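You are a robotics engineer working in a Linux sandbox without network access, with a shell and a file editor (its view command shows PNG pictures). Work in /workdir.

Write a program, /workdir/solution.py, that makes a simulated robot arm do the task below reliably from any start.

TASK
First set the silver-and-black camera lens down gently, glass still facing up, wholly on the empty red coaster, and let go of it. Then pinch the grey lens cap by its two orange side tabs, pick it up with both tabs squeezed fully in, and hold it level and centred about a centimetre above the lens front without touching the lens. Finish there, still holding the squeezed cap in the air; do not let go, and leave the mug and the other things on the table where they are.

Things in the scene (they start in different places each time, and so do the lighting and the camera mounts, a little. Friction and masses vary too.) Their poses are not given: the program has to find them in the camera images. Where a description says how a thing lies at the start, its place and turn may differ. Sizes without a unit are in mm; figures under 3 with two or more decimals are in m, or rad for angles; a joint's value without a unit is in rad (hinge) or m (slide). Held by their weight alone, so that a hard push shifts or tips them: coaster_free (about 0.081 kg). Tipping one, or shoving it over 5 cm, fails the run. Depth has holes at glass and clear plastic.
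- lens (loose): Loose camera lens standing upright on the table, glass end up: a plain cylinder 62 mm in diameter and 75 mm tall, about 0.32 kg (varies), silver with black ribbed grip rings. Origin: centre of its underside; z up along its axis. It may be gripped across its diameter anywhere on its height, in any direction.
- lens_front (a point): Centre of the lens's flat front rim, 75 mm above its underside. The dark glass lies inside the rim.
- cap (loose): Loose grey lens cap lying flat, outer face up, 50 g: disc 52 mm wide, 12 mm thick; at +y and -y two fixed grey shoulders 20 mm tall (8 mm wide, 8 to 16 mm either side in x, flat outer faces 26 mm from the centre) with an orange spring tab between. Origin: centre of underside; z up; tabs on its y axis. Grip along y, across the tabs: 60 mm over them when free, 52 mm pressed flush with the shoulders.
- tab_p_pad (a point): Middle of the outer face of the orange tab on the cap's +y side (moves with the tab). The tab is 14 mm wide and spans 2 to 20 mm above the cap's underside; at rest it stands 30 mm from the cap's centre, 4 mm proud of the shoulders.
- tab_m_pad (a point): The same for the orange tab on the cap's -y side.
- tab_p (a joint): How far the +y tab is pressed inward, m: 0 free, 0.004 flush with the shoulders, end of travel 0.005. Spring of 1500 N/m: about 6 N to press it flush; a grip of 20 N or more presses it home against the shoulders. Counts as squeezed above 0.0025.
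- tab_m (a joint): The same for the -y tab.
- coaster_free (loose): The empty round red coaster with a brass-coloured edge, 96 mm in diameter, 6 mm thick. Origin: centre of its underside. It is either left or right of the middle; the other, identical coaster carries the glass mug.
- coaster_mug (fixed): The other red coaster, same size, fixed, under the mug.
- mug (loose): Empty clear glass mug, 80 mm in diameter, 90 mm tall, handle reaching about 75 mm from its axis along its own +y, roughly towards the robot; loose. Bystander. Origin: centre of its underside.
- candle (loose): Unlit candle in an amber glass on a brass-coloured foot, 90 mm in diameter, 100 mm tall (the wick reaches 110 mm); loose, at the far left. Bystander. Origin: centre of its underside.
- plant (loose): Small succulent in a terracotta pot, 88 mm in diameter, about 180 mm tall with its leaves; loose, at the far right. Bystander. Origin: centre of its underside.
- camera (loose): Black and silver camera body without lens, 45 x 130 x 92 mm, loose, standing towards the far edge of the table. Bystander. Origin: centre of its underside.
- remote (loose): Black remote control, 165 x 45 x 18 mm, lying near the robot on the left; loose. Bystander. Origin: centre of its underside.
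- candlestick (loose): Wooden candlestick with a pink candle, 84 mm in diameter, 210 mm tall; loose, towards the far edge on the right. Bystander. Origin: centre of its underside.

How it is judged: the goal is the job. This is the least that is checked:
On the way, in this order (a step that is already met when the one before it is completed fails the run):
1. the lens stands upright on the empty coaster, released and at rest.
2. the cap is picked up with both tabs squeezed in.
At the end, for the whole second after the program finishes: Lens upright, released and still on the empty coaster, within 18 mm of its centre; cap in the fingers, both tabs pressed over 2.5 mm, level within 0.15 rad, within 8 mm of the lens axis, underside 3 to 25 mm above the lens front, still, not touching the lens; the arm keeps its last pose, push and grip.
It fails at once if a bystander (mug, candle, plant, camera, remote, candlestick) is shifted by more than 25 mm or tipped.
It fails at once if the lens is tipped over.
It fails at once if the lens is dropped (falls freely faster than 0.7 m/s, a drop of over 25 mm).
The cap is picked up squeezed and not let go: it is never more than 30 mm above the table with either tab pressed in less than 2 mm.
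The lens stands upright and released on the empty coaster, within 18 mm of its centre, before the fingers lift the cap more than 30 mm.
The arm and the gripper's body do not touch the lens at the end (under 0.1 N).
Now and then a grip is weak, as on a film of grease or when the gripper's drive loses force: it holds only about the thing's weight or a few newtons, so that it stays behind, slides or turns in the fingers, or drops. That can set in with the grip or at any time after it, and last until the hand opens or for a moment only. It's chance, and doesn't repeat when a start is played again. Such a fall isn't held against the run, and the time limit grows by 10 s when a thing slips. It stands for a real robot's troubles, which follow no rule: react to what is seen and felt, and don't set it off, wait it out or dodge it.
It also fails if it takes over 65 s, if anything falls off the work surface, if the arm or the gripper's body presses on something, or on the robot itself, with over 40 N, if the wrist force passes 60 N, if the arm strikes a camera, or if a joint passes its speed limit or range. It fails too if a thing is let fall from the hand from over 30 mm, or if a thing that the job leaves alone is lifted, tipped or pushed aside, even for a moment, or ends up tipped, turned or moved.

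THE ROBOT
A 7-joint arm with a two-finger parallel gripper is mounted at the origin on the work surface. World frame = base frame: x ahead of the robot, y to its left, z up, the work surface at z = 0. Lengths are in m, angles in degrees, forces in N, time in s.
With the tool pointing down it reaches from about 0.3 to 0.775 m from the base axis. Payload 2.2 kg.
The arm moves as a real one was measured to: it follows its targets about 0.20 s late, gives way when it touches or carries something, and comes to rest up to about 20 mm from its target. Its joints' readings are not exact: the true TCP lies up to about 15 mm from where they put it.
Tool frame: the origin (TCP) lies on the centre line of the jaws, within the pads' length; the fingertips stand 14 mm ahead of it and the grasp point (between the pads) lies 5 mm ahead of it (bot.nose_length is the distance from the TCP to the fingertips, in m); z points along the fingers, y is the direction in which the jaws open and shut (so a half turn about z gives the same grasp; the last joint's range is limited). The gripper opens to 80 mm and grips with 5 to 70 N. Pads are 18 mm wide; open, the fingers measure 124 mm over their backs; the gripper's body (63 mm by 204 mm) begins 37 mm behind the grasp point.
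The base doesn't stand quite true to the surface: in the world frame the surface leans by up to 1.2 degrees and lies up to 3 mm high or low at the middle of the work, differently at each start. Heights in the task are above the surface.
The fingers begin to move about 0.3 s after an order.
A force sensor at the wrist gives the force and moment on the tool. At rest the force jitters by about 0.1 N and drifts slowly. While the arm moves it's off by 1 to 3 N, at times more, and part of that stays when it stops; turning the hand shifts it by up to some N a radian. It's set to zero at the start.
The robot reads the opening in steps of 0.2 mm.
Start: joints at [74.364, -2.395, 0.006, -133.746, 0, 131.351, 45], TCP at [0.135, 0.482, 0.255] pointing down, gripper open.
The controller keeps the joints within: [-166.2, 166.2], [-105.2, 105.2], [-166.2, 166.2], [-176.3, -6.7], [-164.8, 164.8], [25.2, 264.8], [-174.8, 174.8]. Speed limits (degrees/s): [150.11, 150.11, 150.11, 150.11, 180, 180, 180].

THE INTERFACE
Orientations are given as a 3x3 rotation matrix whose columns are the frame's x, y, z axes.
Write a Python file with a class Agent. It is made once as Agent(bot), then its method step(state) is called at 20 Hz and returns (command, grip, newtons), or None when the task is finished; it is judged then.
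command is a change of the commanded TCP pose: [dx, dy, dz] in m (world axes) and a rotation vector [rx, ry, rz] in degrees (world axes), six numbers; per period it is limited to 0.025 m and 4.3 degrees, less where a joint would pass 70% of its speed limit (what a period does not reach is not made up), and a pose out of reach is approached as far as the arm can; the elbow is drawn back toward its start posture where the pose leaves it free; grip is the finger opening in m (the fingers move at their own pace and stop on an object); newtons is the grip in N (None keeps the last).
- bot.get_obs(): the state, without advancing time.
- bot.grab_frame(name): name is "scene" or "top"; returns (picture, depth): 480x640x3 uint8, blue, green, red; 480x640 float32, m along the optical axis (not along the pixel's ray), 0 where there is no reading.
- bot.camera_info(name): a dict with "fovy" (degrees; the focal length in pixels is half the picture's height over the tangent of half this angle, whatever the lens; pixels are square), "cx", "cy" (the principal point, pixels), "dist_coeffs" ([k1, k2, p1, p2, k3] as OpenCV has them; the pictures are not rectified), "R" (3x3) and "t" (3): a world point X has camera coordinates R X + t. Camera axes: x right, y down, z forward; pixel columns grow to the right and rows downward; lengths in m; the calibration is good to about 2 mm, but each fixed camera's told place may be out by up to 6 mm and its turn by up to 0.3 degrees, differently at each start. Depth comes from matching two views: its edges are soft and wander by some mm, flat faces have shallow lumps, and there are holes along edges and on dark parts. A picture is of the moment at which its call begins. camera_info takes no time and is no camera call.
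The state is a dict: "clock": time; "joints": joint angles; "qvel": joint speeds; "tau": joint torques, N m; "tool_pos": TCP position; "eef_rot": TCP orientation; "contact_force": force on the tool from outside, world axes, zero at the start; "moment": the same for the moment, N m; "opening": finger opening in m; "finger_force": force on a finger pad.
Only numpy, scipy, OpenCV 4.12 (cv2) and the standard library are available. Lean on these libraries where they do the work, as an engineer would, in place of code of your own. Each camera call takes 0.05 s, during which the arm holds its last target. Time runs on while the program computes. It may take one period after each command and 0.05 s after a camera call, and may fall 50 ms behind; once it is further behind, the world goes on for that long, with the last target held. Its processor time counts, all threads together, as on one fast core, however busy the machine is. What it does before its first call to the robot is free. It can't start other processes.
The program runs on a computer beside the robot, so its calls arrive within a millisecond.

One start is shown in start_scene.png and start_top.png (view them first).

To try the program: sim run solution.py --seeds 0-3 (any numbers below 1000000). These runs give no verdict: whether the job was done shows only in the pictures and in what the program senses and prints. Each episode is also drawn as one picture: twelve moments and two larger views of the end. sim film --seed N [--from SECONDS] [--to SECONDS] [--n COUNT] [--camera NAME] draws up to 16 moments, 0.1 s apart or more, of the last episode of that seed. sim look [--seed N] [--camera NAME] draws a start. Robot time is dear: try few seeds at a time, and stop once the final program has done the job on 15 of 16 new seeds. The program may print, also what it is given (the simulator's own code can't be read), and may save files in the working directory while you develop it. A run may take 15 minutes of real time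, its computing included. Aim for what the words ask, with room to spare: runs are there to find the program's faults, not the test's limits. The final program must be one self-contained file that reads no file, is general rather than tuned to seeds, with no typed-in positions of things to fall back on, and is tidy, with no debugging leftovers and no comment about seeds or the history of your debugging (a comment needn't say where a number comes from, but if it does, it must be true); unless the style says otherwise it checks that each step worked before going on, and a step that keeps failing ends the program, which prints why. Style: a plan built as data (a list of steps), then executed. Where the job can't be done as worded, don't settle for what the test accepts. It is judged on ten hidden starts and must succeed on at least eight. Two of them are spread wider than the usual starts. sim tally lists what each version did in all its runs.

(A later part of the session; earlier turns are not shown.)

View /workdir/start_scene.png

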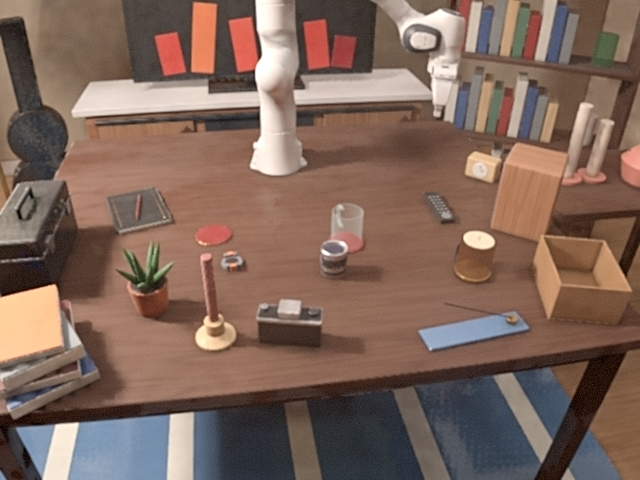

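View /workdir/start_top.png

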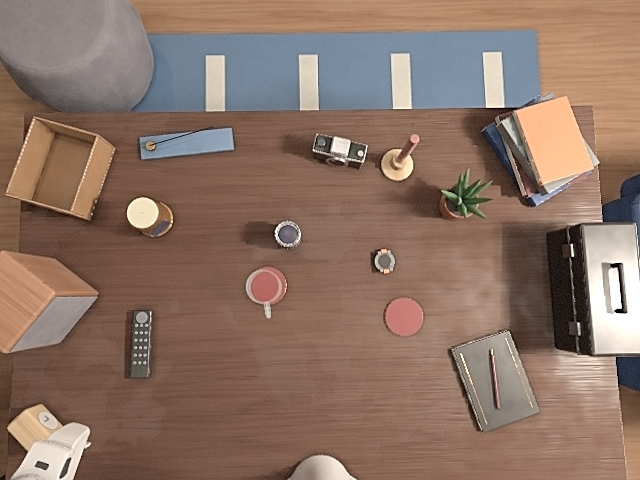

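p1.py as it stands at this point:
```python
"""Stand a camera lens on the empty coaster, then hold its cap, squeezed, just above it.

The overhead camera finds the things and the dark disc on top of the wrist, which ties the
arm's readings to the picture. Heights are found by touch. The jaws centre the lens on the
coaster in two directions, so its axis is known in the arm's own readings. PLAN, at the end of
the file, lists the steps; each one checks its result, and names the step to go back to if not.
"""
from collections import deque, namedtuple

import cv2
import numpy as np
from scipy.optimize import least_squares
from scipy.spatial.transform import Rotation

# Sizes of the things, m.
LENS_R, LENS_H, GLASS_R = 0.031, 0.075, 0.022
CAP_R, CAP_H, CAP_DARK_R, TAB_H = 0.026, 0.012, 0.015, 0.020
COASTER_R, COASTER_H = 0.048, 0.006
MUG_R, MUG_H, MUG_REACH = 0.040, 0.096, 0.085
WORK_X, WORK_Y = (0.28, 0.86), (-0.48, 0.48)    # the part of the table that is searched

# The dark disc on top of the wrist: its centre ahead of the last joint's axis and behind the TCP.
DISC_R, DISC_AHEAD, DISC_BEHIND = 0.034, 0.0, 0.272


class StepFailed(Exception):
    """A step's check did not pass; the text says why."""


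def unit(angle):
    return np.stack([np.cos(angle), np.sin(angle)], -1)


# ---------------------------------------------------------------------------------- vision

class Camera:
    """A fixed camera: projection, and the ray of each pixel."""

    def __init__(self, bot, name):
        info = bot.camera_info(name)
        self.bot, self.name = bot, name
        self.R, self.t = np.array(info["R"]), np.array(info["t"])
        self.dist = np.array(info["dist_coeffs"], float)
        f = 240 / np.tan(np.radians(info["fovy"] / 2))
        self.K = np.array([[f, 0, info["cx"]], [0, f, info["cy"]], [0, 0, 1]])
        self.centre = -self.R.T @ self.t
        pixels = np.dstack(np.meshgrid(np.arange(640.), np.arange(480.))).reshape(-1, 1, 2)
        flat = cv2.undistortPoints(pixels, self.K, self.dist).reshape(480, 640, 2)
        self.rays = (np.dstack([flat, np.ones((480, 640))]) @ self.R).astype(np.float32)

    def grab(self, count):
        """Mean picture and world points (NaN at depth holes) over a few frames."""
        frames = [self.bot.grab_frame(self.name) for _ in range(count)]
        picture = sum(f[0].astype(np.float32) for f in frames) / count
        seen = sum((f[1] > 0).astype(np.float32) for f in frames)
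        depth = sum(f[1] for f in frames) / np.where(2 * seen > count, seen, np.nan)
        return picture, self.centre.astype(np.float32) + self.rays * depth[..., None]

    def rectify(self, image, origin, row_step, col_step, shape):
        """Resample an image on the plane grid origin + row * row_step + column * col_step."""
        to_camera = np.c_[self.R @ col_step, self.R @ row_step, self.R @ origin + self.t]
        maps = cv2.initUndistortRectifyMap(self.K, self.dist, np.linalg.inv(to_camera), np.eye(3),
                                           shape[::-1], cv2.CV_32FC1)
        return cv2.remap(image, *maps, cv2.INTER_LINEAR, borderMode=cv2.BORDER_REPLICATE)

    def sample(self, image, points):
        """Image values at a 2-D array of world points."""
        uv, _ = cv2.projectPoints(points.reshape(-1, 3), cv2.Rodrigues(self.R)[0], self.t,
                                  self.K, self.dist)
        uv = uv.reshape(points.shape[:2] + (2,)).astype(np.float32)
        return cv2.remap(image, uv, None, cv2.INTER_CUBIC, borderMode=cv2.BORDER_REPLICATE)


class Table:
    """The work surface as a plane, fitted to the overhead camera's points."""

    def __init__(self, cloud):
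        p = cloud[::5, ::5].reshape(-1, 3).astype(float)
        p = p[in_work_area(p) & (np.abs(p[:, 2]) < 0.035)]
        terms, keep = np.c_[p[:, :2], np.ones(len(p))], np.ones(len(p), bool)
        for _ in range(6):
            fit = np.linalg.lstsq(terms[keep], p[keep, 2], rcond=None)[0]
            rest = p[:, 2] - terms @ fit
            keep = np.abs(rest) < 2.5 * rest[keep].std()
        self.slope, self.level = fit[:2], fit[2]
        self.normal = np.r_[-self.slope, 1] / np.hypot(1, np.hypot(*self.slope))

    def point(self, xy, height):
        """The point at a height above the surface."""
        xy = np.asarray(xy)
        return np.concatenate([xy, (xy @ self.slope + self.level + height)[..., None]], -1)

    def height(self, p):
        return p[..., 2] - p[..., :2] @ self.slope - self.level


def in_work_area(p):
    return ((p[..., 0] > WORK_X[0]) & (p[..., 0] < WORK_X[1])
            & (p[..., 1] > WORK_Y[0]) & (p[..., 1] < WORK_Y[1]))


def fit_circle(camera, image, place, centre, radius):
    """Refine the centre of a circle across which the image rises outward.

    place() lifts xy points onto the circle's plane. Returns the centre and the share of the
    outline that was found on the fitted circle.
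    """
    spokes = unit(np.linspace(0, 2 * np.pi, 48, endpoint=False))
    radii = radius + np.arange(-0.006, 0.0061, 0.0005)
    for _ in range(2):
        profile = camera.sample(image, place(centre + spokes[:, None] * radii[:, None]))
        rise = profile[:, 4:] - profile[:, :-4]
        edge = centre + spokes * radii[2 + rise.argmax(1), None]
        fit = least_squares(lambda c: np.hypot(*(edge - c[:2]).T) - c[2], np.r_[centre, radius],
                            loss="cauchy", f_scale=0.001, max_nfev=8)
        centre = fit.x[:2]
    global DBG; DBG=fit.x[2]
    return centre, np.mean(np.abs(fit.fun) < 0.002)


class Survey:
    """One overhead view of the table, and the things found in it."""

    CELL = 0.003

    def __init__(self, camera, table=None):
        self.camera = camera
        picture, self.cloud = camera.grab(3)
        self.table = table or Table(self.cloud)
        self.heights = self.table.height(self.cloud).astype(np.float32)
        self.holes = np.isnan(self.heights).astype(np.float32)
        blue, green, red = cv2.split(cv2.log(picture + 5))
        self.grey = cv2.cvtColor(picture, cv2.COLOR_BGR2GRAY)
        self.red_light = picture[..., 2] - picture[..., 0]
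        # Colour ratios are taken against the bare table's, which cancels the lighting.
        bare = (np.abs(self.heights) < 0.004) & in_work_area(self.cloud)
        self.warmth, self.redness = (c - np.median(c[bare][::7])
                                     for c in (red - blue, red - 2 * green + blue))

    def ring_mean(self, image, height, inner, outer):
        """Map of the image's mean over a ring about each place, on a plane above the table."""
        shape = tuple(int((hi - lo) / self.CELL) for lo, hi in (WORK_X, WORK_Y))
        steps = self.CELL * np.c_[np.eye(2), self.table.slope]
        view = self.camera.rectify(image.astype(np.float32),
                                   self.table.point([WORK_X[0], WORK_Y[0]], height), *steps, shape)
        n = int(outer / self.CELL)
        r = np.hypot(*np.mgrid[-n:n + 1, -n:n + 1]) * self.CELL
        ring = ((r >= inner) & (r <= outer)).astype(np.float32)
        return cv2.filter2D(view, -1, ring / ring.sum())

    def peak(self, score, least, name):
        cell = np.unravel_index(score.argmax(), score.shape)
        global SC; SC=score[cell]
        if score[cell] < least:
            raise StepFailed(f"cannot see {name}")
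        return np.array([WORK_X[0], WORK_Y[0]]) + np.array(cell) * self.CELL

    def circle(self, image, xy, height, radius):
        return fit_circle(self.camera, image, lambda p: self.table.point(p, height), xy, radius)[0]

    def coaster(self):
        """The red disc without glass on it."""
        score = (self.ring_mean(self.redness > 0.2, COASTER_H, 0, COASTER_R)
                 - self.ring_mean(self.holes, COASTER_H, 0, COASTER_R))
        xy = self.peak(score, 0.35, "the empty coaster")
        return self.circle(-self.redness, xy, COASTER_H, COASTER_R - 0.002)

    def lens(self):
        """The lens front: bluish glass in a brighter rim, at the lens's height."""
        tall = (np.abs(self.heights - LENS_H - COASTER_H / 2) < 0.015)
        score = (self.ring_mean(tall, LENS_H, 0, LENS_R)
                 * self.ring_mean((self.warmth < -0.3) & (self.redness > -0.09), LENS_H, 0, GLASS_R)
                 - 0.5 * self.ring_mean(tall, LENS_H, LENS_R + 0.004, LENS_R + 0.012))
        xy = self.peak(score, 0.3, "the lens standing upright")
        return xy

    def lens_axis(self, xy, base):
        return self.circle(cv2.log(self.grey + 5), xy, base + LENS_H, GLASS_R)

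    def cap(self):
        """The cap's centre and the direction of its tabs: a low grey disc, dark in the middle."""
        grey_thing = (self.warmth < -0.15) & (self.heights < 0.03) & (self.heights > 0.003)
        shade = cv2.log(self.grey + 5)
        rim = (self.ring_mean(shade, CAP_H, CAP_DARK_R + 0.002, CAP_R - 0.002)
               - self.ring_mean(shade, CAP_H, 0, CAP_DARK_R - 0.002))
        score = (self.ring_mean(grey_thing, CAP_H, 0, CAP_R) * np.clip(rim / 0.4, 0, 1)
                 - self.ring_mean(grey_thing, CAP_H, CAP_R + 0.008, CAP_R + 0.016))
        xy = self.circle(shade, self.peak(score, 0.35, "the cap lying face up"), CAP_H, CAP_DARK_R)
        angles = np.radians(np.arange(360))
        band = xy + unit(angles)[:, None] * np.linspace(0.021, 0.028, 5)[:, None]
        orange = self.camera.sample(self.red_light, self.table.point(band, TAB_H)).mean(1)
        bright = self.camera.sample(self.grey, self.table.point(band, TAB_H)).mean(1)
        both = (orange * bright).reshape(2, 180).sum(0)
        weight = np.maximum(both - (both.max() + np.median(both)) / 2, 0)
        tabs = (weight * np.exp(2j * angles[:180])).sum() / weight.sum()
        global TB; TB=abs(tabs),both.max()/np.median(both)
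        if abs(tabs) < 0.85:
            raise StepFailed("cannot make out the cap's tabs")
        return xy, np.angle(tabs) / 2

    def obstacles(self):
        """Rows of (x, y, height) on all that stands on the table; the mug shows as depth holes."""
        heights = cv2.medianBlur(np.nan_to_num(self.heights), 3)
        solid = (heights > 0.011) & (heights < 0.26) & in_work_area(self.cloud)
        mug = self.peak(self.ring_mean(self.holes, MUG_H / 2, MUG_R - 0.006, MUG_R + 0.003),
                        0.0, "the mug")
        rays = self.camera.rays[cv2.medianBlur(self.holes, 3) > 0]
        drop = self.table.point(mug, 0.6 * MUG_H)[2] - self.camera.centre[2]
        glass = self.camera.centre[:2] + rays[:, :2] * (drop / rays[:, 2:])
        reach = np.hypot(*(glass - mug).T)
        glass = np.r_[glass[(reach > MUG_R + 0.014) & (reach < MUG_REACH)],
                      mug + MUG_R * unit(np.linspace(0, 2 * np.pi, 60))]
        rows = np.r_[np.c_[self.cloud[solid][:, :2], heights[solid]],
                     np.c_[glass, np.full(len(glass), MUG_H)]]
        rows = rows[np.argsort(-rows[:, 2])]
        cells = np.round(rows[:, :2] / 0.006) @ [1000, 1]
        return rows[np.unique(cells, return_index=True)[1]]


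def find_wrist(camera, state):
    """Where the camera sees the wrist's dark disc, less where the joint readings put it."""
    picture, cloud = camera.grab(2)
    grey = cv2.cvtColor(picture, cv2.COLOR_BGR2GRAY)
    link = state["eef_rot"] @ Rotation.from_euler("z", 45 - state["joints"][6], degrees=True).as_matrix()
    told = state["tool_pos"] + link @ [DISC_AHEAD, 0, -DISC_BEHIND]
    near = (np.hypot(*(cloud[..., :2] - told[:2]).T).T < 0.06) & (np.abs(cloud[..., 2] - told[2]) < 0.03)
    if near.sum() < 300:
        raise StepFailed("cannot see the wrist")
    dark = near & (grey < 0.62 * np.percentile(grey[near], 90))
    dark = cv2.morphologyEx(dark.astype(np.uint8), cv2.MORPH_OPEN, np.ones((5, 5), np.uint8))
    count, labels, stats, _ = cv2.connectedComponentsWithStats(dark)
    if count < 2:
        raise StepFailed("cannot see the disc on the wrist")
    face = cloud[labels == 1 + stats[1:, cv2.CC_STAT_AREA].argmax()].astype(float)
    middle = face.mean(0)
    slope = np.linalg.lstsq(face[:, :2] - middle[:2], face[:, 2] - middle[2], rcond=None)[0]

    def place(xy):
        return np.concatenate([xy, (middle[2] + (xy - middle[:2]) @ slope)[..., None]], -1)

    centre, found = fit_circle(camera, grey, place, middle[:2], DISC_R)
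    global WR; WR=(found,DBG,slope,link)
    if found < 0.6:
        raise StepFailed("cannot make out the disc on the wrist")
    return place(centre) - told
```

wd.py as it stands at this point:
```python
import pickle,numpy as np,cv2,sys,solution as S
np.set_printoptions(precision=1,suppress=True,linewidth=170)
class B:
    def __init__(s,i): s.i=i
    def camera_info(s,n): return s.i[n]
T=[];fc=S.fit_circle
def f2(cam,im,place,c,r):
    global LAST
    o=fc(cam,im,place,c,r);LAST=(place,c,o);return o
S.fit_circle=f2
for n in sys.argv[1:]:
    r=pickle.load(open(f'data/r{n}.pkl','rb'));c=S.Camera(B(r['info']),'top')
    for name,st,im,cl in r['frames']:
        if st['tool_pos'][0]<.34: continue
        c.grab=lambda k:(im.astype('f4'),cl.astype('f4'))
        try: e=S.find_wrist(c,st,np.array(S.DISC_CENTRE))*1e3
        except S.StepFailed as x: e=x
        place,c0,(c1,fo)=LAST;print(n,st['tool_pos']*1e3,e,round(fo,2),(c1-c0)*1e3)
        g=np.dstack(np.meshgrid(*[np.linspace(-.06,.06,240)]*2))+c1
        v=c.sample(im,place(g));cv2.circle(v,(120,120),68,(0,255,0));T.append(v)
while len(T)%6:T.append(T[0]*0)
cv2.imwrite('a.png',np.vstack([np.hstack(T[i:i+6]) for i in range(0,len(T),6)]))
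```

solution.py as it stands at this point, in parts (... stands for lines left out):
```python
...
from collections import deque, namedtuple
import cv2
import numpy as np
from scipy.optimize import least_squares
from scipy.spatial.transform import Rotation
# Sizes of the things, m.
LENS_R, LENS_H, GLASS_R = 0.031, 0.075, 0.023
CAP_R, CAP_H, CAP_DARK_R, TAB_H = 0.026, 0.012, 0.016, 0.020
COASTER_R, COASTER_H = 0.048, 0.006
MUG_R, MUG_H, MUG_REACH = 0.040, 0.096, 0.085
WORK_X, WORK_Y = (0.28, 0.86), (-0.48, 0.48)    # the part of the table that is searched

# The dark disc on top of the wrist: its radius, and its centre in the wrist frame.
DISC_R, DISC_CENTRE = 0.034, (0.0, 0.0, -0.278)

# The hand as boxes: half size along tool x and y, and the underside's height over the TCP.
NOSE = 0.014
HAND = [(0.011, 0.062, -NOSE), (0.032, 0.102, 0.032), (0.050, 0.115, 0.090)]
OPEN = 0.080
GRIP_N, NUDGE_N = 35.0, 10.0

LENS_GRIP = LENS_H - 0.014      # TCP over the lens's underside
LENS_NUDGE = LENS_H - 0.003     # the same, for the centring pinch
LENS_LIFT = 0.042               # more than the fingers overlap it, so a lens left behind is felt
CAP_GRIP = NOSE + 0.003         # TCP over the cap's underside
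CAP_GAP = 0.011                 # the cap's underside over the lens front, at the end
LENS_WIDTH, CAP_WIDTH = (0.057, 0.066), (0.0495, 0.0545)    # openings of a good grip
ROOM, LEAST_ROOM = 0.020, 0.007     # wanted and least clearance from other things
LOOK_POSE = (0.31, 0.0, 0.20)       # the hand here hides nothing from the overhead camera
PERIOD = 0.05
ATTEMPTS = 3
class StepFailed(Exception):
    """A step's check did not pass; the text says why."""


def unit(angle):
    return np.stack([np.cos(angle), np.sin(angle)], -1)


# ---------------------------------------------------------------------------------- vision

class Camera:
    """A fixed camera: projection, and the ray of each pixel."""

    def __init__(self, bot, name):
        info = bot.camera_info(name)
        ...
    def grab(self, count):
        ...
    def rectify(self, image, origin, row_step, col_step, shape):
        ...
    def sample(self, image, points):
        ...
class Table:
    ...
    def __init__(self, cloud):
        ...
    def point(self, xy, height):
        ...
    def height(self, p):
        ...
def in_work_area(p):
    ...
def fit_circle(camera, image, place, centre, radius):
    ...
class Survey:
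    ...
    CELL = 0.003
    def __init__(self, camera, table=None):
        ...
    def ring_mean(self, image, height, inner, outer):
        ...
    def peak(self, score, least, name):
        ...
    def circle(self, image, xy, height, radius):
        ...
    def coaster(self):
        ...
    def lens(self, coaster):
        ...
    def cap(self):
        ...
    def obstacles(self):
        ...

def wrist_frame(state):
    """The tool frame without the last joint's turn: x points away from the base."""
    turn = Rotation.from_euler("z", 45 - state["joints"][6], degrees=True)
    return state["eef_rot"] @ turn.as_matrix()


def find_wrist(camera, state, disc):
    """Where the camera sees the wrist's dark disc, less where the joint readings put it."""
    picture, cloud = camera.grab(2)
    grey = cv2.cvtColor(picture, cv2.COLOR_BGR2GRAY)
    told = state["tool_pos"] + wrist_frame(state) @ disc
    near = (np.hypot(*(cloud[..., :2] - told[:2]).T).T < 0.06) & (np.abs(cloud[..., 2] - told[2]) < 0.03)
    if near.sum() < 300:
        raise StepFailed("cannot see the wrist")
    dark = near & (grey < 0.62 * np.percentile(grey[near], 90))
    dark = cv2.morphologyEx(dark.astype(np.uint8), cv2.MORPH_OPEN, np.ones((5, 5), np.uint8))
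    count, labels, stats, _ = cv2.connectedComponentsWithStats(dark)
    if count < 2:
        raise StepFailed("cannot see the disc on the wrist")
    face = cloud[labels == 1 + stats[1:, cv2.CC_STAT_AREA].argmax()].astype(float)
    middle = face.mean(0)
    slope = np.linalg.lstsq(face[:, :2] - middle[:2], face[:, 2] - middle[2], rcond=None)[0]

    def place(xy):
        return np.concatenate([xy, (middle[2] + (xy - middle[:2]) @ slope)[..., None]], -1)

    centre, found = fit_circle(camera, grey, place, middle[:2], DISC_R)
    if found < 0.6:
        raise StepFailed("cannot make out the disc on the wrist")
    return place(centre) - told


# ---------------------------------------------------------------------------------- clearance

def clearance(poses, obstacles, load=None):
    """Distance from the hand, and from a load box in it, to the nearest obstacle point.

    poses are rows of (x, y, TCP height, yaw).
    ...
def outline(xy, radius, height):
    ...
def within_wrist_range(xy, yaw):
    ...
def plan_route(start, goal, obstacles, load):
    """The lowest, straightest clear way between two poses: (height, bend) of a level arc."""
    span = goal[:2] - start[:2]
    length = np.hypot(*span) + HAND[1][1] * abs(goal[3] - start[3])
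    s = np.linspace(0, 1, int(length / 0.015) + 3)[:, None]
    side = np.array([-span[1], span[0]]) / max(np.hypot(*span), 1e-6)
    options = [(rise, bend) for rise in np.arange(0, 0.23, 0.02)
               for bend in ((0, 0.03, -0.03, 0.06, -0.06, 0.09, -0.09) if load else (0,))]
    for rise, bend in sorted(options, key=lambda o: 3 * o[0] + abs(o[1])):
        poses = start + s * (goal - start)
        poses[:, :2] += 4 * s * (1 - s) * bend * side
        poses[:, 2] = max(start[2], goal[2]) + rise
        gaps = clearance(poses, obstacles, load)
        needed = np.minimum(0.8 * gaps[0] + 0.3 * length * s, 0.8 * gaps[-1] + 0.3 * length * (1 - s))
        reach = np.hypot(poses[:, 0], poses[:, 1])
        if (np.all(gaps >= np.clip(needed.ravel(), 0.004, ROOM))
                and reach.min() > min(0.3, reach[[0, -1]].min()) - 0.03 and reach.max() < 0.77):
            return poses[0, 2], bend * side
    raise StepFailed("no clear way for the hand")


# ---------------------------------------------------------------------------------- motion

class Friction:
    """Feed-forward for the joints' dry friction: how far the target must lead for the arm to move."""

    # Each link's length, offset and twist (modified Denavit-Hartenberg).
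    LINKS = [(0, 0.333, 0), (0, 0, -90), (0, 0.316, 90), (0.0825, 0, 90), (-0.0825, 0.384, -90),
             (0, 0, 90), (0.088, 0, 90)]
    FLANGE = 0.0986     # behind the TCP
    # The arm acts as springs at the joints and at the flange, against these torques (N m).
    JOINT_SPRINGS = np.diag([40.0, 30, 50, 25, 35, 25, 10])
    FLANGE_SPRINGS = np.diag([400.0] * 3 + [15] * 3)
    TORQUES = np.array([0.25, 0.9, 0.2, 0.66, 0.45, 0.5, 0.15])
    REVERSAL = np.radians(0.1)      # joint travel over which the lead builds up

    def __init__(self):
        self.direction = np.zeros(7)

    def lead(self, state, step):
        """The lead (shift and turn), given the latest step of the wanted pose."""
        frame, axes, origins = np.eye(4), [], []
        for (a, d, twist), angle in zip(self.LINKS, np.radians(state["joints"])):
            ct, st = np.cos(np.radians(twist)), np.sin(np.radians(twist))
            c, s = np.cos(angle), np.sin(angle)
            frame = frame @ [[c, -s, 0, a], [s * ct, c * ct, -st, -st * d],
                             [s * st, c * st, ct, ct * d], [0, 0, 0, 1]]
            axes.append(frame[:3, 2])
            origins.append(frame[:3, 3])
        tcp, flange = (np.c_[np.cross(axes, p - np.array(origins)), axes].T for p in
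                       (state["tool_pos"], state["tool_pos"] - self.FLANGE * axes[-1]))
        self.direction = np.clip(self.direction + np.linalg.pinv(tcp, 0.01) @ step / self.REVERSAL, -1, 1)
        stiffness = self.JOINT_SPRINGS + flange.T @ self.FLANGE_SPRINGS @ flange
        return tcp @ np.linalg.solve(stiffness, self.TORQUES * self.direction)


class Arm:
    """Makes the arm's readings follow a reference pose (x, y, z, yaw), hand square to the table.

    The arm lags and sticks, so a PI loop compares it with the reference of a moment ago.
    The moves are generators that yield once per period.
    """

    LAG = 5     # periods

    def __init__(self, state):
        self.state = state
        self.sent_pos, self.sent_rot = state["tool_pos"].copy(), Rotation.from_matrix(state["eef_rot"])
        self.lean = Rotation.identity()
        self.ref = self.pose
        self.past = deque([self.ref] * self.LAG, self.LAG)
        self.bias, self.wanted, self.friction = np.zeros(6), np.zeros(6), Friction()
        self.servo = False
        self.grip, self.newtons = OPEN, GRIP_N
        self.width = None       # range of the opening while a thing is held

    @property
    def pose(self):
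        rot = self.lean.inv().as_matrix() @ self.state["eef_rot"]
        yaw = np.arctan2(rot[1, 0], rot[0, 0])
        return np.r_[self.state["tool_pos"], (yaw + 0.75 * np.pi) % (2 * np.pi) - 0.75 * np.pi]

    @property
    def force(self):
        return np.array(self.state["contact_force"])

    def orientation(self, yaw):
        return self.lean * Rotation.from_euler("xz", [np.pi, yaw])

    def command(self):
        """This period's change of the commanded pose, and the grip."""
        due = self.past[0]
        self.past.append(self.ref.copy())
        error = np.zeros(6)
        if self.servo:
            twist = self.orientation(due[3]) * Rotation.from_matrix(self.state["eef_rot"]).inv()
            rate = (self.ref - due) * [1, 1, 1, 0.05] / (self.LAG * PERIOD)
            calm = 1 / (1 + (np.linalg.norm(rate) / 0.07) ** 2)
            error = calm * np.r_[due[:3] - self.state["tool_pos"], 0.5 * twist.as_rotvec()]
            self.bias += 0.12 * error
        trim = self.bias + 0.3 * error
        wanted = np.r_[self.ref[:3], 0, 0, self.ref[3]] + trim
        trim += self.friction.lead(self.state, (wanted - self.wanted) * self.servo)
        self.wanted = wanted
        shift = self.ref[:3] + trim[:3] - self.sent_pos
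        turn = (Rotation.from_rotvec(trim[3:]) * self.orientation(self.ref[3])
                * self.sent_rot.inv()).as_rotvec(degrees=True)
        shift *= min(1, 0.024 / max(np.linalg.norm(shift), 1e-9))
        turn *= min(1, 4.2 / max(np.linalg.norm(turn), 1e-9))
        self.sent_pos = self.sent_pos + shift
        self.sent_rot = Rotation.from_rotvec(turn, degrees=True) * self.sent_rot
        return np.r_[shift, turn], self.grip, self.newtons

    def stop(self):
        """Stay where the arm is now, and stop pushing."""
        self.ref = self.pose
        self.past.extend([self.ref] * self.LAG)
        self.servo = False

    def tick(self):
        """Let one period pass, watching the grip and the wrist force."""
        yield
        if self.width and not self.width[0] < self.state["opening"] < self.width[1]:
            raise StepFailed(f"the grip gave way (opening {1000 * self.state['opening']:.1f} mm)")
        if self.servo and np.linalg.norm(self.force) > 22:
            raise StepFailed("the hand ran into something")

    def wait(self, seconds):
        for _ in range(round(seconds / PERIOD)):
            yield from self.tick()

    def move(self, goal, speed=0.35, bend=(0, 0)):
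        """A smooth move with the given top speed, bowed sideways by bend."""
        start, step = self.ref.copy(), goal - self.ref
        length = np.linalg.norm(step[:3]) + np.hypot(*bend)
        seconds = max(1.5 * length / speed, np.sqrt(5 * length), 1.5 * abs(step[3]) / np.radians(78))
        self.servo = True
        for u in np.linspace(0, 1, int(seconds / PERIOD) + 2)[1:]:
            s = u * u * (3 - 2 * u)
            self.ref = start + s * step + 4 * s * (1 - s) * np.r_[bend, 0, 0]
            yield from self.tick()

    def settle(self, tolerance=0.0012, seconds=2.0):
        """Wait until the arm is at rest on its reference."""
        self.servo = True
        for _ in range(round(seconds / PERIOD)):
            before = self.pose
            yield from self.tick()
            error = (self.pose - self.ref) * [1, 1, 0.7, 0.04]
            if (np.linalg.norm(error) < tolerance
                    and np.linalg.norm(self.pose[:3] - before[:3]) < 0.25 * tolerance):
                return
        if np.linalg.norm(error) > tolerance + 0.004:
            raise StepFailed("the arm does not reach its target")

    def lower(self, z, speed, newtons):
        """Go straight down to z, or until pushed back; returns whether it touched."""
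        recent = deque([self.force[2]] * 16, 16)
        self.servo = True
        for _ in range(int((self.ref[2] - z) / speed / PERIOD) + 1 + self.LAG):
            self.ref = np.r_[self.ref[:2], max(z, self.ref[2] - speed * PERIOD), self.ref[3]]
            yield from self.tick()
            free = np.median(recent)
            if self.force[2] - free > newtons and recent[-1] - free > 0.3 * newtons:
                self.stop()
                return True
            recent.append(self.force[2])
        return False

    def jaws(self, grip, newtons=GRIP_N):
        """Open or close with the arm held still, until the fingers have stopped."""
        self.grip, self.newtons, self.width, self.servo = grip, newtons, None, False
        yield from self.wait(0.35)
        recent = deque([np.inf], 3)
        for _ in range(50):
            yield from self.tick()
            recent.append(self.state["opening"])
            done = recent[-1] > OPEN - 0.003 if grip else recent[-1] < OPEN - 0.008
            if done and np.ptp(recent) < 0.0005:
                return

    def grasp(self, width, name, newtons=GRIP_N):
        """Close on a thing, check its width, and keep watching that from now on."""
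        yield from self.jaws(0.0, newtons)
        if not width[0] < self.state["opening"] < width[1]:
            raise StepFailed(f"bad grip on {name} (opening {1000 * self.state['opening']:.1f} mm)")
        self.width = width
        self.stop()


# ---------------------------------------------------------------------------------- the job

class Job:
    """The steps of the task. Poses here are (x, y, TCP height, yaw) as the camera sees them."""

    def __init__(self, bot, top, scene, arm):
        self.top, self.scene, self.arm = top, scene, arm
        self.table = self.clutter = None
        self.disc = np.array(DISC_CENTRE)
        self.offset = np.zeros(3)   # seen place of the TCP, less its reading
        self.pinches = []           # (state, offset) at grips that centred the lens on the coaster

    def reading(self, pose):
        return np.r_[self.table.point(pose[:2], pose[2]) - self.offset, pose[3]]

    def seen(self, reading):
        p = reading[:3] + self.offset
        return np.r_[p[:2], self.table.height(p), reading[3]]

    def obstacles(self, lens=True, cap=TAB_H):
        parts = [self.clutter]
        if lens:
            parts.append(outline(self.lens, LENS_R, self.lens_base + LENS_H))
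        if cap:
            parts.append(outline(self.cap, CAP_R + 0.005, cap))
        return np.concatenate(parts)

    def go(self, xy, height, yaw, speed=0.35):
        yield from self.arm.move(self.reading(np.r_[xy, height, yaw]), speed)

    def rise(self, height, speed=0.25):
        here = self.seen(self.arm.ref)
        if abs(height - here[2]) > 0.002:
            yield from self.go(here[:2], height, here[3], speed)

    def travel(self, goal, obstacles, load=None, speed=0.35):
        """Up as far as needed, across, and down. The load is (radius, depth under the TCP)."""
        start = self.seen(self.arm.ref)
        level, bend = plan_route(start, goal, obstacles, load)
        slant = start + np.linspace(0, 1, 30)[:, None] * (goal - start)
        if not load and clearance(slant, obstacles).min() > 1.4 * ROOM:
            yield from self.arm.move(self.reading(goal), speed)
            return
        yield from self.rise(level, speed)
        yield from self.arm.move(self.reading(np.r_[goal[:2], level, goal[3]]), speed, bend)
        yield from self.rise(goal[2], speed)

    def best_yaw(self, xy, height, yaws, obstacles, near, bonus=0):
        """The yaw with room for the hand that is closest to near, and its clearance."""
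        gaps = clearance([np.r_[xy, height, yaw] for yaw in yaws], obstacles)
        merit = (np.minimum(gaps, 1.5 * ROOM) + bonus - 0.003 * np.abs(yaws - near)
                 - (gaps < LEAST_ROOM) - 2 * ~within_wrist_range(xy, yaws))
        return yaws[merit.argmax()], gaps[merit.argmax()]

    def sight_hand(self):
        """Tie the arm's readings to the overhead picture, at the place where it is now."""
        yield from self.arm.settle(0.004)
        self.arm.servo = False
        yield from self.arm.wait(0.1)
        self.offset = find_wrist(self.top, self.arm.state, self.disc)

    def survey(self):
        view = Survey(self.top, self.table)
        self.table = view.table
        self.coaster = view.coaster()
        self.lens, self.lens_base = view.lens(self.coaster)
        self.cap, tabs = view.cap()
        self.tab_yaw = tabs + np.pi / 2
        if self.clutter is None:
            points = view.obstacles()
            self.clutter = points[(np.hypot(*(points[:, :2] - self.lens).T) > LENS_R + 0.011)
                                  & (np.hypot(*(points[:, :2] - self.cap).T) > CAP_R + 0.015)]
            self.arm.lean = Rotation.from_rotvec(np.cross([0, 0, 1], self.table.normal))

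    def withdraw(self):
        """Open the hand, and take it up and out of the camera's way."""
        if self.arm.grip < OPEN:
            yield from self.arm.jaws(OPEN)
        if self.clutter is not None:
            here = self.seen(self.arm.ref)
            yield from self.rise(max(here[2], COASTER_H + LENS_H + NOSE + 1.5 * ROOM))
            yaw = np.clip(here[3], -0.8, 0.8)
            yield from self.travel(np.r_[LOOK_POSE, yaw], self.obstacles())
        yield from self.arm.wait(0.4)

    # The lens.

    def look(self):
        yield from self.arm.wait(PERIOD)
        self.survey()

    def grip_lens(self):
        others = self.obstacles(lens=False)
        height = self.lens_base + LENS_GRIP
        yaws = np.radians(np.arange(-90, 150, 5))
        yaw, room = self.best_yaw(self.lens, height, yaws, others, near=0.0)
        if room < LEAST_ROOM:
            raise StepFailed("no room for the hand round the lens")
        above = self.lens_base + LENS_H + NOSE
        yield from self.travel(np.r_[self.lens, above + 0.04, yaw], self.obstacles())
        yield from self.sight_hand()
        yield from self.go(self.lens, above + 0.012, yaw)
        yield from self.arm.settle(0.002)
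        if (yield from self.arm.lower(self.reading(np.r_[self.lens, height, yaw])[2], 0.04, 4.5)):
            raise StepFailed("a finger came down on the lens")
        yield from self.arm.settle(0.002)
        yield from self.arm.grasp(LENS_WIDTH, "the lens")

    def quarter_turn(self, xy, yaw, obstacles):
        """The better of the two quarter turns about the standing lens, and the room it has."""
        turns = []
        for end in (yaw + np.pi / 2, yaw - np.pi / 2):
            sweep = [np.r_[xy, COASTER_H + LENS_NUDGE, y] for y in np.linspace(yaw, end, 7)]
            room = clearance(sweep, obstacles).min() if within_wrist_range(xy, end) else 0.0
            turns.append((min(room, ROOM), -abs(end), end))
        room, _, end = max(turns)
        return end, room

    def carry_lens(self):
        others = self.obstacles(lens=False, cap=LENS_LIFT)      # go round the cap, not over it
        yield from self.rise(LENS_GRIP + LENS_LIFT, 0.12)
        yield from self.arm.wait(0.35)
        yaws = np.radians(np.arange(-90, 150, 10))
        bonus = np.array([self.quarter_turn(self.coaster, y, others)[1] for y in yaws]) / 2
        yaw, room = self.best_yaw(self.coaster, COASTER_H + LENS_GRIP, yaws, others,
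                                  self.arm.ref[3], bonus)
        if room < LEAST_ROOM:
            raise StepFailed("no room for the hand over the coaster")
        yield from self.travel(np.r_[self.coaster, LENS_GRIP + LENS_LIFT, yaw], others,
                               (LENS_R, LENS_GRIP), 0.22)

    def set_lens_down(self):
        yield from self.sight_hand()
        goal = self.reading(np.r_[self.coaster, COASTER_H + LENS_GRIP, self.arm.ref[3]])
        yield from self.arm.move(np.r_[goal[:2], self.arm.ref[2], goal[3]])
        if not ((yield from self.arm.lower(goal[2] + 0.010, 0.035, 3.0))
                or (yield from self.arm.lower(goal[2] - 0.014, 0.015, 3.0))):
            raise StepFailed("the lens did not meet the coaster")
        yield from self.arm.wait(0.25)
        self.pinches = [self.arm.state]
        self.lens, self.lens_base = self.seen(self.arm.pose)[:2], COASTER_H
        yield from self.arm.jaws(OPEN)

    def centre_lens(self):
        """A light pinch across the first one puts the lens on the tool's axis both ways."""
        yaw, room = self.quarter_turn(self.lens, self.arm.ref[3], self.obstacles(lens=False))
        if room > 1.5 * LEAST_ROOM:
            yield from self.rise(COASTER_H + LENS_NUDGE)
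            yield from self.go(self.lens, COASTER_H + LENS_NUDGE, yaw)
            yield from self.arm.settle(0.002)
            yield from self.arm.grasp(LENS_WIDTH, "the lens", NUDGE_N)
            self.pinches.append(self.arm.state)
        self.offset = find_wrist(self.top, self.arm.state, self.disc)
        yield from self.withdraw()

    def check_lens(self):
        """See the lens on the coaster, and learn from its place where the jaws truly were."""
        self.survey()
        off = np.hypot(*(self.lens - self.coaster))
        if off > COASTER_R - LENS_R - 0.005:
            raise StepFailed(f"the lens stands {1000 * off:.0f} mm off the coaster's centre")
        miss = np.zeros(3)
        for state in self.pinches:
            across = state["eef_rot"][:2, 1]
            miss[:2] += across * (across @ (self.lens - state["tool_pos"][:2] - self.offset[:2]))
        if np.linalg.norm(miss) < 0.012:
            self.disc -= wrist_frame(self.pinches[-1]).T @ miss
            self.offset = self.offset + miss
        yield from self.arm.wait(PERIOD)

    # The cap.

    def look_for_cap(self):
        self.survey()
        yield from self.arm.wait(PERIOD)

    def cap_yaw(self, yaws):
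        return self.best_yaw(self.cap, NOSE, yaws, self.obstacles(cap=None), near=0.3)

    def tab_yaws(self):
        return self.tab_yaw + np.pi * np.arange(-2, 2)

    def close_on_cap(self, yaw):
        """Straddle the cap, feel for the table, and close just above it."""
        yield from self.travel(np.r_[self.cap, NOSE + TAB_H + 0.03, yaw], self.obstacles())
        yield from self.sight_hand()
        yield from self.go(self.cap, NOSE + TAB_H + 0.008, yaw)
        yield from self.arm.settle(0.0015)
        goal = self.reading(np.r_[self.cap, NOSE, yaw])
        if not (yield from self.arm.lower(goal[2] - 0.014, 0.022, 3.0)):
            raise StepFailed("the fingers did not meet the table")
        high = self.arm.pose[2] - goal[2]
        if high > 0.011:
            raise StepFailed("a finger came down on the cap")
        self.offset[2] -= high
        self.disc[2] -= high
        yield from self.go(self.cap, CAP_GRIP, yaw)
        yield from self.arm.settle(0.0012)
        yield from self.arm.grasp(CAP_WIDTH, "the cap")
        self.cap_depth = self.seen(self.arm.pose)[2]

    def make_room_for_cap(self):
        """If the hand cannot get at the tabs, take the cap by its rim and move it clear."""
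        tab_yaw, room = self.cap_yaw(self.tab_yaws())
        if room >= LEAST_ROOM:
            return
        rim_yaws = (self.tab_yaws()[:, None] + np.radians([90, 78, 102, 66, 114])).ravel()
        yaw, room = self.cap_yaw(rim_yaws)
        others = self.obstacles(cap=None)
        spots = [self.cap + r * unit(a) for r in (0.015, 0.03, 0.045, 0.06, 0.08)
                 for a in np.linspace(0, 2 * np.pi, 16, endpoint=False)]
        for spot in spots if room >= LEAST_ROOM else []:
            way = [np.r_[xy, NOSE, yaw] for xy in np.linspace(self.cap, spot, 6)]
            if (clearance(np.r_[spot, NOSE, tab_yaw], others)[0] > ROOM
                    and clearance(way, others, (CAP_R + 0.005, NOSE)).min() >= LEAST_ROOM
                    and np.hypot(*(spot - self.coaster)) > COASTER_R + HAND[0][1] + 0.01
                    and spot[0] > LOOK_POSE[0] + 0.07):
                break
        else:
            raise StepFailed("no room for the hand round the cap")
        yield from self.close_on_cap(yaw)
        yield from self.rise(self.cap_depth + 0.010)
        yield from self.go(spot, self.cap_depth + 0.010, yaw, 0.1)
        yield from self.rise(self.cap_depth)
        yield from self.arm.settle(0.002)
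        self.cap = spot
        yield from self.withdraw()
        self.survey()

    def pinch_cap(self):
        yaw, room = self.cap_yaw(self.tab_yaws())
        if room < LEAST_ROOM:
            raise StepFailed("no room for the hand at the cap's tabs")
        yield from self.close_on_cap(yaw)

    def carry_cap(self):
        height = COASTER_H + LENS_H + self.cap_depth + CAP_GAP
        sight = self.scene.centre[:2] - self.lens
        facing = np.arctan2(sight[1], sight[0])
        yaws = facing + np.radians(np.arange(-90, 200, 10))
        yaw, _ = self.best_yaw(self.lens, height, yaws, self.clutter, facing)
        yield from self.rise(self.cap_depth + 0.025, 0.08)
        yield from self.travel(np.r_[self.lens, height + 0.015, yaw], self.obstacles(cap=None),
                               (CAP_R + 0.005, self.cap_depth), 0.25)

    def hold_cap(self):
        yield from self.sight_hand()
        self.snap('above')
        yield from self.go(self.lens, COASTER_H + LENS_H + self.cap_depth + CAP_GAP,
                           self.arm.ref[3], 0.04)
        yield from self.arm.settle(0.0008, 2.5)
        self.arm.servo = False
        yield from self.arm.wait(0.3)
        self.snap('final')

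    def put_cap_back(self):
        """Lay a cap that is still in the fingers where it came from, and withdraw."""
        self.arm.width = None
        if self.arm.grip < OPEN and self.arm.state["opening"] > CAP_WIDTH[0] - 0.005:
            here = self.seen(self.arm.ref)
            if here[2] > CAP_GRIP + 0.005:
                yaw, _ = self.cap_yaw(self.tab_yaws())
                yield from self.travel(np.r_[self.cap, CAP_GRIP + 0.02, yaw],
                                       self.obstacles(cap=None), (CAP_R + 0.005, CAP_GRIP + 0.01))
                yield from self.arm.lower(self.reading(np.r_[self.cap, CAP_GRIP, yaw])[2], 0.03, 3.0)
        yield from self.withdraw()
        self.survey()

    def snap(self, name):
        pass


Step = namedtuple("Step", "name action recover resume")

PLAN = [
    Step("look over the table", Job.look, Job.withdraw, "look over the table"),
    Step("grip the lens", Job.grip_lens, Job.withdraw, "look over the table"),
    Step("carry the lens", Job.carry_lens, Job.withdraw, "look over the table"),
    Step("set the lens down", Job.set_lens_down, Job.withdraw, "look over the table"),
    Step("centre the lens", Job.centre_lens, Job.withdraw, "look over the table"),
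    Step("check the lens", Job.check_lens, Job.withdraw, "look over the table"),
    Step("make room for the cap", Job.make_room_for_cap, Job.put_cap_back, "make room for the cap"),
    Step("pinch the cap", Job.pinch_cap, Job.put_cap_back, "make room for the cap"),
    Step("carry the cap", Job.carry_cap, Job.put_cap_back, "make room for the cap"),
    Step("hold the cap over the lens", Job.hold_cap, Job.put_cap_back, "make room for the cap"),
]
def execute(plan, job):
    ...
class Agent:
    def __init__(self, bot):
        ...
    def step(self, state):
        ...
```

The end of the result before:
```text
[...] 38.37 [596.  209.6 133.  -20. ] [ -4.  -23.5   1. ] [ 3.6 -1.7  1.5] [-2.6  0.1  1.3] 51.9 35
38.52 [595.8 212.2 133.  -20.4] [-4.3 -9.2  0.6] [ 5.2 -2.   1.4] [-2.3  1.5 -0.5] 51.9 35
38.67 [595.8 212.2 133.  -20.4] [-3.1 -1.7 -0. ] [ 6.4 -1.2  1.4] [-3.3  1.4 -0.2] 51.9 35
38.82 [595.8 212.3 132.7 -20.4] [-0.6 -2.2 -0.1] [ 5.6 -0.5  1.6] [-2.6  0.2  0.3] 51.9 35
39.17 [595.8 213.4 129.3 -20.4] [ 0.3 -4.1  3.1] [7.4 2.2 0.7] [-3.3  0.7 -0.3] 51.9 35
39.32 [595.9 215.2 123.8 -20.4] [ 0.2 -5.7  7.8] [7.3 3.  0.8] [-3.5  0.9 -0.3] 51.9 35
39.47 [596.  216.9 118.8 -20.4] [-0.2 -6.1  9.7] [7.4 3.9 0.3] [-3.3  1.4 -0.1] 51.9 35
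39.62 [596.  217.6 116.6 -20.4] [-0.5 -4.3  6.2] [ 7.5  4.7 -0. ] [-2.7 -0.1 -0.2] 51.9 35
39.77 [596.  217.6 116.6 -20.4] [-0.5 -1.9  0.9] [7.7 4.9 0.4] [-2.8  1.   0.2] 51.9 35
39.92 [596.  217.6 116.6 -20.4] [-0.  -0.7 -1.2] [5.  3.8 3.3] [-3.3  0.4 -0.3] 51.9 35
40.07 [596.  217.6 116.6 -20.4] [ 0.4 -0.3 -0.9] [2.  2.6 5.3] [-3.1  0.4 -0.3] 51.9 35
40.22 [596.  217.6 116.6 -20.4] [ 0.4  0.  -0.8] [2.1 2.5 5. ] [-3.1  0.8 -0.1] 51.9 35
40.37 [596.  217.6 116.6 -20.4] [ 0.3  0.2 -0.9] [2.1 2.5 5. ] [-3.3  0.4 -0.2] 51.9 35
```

```bash
cd /workdir; python3 - <<'E'
s=open('solution.py').read()
def between(a,b,new):
    global s
    i=s.index(a);j=s.index(b,i);s=s[:i]+new+s[j:]
def rep(a,b):
    global s
    assert a in s,a
    s=s.replace(a,b)
between("# The dark disc on top","# The hand as boxes",'''# The dark disc on top of the wrist: radius, centre in the wrist frame, and fall toward its front.
DISC_R, DISC_CENTRE, DISC_FALL = 0.034, (0.004, 0.002, -0.281), 0.27

''')
between("def find_wrist(","# -------------",'''def find_wrist(camera, state):
    """The centre of the wrist's dark disc as the camera sees it, or None."""
    picture, cloud = camera.grab(2)
    shade = cv2.log(cv2.cvtColor(picture, cv2.COLOR_BGR2GRAY) + 5)
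    frame = wrist_frame(state)
    told = state["tool_pos"] + frame @ DISC_CENTRE
    slope = -DISC_FALL * frame[:2, 0]
    near = cloud[np.abs(cloud[..., 2] - told[2]) < 0.035].astype(float)

    def face(centre):
        """The disc's plane, from the depth about a centre."""
        p = near[np.hypot(*(near[:, :2] - centre).T) < 0.7 * DISC_R]
        level = np.median(p[:, 2] - p[:, :2] @ slope) if len(p) > 50 else told[2] - told[:2] @ slope
        return lambda xy: np.concatenate([xy, (level + xy @ slope)[..., None]], -1)

    cell, half = 0.0015, 45
    view = camera.rectify(shade, face(told[:2])(told[:2] - half * cell),
                          *(cell * np.c_[np.eye(2), slope]), (2 * half + 1,) * 2)
    r = np.hypot(*np.mgrid[-26:27, -26:27]) * cell - DISC_R
    outside, inside = (r > 0) & (r < 0.004), (r < 0) & (r > -0.004)
    edge = (outside / outside.sum() - inside / inside.sum()).astype(np.float32)
    score = cv2.matchTemplate(view, edge, cv2.TM_CCORR)
    centre = told[:2] + cell * (np.array(np.unravel_index(score.argmax(), score.shape)) - half + 26)
    place = face(centre)
    centre, found = fit_circle(camera, np.exp(shade), place, centre, DISC_R)
    return place(centre) if found > 0.6 else None


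''')
rep('''        self.pinches = []           # (state, offset) at grips''','''        self.sightings = []         # (state, seen centre of the wrist's disc)
        self.pinches = []           # states at grips''')
between("    def sight_hand(","    def survey(",'''    def sight_hand(self):
        """Tie the arm's readings to the overhead picture, at the place where it is now."""
        if self.arm.servo:
            yield from self.arm.settle(0.004)
            self.arm.servo = False
            yield from self.arm.wait(0.1)
        centre = find_wrist(self.top, self.arm.state)
        if centre is not None:
            self.sightings.append((self.arm.state, centre))
        if not self.sightings:
            raise StepFailed("cannot make out the disc on the wrist")
        state, centre = min(reversed(self.sightings),
                            key=lambda s: np.linalg.norm(s[0]["tool_pos"] - self.arm.pose[:3]))
        self.offset = centre - state["tool_pos"] - wrist_frame(state) @ self.disc

''')
rep('''        self.offset = find_wrist(self.top, self.arm.state, self.disc)
        yield from self.withdraw()''','''        yield from self.sight_hand()
        yield from self.withdraw()''')
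rep('''    # The lens.
''','''    def put_back(self, radius, depth):
        """Set a thing that is still in the fingers down where it was taken from, and withdraw."""
        self.arm.width = None
        lifted = self.arm.grip < OPEN and self.seen(self.arm.ref)[2] > self.taken_from[2] + 0.004
        if lifted and self.arm.state["opening"] > 2 * radius - 0.008:
            is_lens = radius == LENS_R
            others = self.obstacles(lens=not is_lens, cap=TAB_H * is_lens)
            self.arm.width = (2 * radius - 0.012, OPEN)
            try:
                yield from self.travel(self.taken_from + [0, 0, 0.025, 0], others,
                                       (radius + 0.005, depth + 0.01), 0.25)
                yield from self.arm.lower(self.reading(self.taken_from)[2] - 0.005, 0.025, 3.0)
            except StepFailed:
                if self.arm.state["opening"] > self.arm.width[0]:
                    raise
            self.arm.stop()
        yield from self.withdraw()

    # The lens.
''')
rep('''        yield from self.arm.grasp(LENS_WIDTH, "the lens")
''','''        self.taken_from = self.seen(self.arm.pose)
        yield from self.arm.grasp(LENS_WIDTH, "the lens")
''')
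rep('''        yield from self.arm.wait(0.25)
        self.pinches''','''        self.arm.ref[2] -= 0.002      # hand its weight over to the coaster
        yield from self.arm.wait(0.35)
        self.pinches''')
rep('''    # The cap.

    def look_for_cap(self):
        self.survey()
        yield from self.arm.wait(PERIOD)
''','''    def put_lens_back(self):
        yield from self.put_back(LENS_R, LENS_GRIP)

    # The cap.
''')
rep('''        yield from self.arm.grasp(CAP_WIDTH, "the cap")
''','''        self.taken_from = self.seen(self.arm.pose)
        yield from self.arm.grasp(CAP_WIDTH, "the cap")
''')
between("    def put_cap_back(","    def snap(",'''    def put_cap_back(self):
        yield from self.put_back(CAP_R, CAP_GRIP)
        self.survey()

''')
rep('Job.carry_lens, Job.withdraw','Job.carry_lens, Job.put_lens_back')
rep('Job.set_lens_down, Job.withdraw','Job.set_lens_down, Job.put_lens_back')
open('solution.py','w').write(s)
w=open('wd.py').read().replace("S.find_wrist(c,st,np.array(S.DISC_CENTRE))*1e3","(S.find_wrist(c,st)-st['tool_pos']-S.wrist_frame(st)@S.DISC_CENTRE)*1e3");open('wd.py','w').write(w)
E
python3 wd.py 3735 18841 16423
cat > sv.py <<'E'
import pickle,numpy as np,cv2,sys,solution as S
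np.set_printoptions(precision=1,suppress=True,linewidth=170)
class B:
    def __init__(s,i): s.i=i
    def camera_info(s,n): return s.i[n]
T=[]
for n in sys.argv[1:]:
    r=pickle.load(open(f'data/r{n}.pkl','rb'));c=S.Camera(B(r['info']),'top');tb=None;k=0
    for name,st,im,cl in r['frames']:
        if st['tool_pos'][0]>.33 or k>1 or name!='top': continue
        k+=1
        c.grab=lambda k:(im.astype('f4'),cl.astype('f4'))
        V=S.Survey(c,tb);tb=V.table;co=V.coaster();l,b=V.lens(co);print(n,co*1e3,l*1e3)
        for xy,h,rr in((co,.006,.048),(l,b+.075,.031))[:k]:
            v=c.rectify(im,tb.point(xy-.075,h),np.array([.0006,0,0]),np.array([0,.0006,0]),(250,250));cv2.circle(v,(125,125),int(rr/.0006),(0,255,0),1);T.append(v)
while len(T)%6:T.append(T[0]*0)
cv2.imwrite('b.png',np.vstack([np.hstack(T[i:i+6]) for i in range(0,len(T),6)]))
E
python3 sv.py 3735 18841 16423
```

View /workdir/b.png

```text
3735 [526.3 124.1 131.4] [-1.2  0.6 -4.8] 1.0 [0.3 0.6]
3735 [ 515.8 -332.4  103.7] [-0.8  7.4 -5.9] 1.0 [ 0.7 -3.1]
3735 [ 523.8 -334.8  134.8] [-0.6  7.2 -5.8] 0.98 [-0.6 -0.3]
3735 [ 524.2 -334.5  134.7] [-0.6  7.1 -5.8] 1.0 [ 0.9 -1.9]
3735 [ 524.2 -334.5  134.7] [-0.7  7.1 -5.9] 0.96 [-0.7 -0.4]
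18841 [569.8  53.6 124.2] [-10.5   8.2  -7.3] 1.0 [-0.   0.7]
18841 [594.6 216.  105.6] [-11.1   5.4  -6.8] 1.0 [-0.6 -0.6]
18841 [596.8 215.4  81.8] [-11.3   5.5  -6.6] 1.0 [ 0.7 -0.5]
18841 [ 584.5 -121.3   64.7] [-10.5  11.4  -8.6] 1.0 [-0.  -0.6]
18841 [614.7 -95.   69.1] [-10.6  10.8  -8.7] 1.0 [-0.1  0.3]
18841 [595.2 210.2 132.6] [-10.6   5.3  -7.1] 1.0 [-0.1 -0.7]
16423 [ 566.8 -124.6  129.2] [-0.6  4.9 -1.6] 0.94 [0.9 0.4]
16423 [ 561.8 -281.1   94. ] [-0.5  7.2 -1.9] 1.0 [ 1.  -0.3]
16423 [ 560.2 -284.3   71.4] [-0.2  7.8 -1.1] 0.96 [-0.2  0.3]
16423 [514.8 -21.   59.6] [-2.   3.5  0.9] 0.96 [-0.5  0.5]
16423 [516.8 -16.9  58.4] [-2.   3.2  1.4] 0.94 [-0.5  0.2]
16423 [517.  -17.2  57.9] [-2.   3.   1.1] 0.94 [-0.5 -0. ]
16423 [ 564.5 -279.8  122.9] [-0.3  7.4 -1.5] 0.98 [-0.3 -0.1]
3735 [ 517.  -333.6] [526.7 120.5]
3735 [ 512.  -343.7] [ 525.2 -335.4]
18841 [587.6 222.6] [569.5  49.9]
18841 [583.  222.8] [584.8 223.4]
16423 [ 561.9 -279.4] [ 563.9 -126.2]
16423 [ 561.3 -281.1] [ 560.4 -277.5]
```

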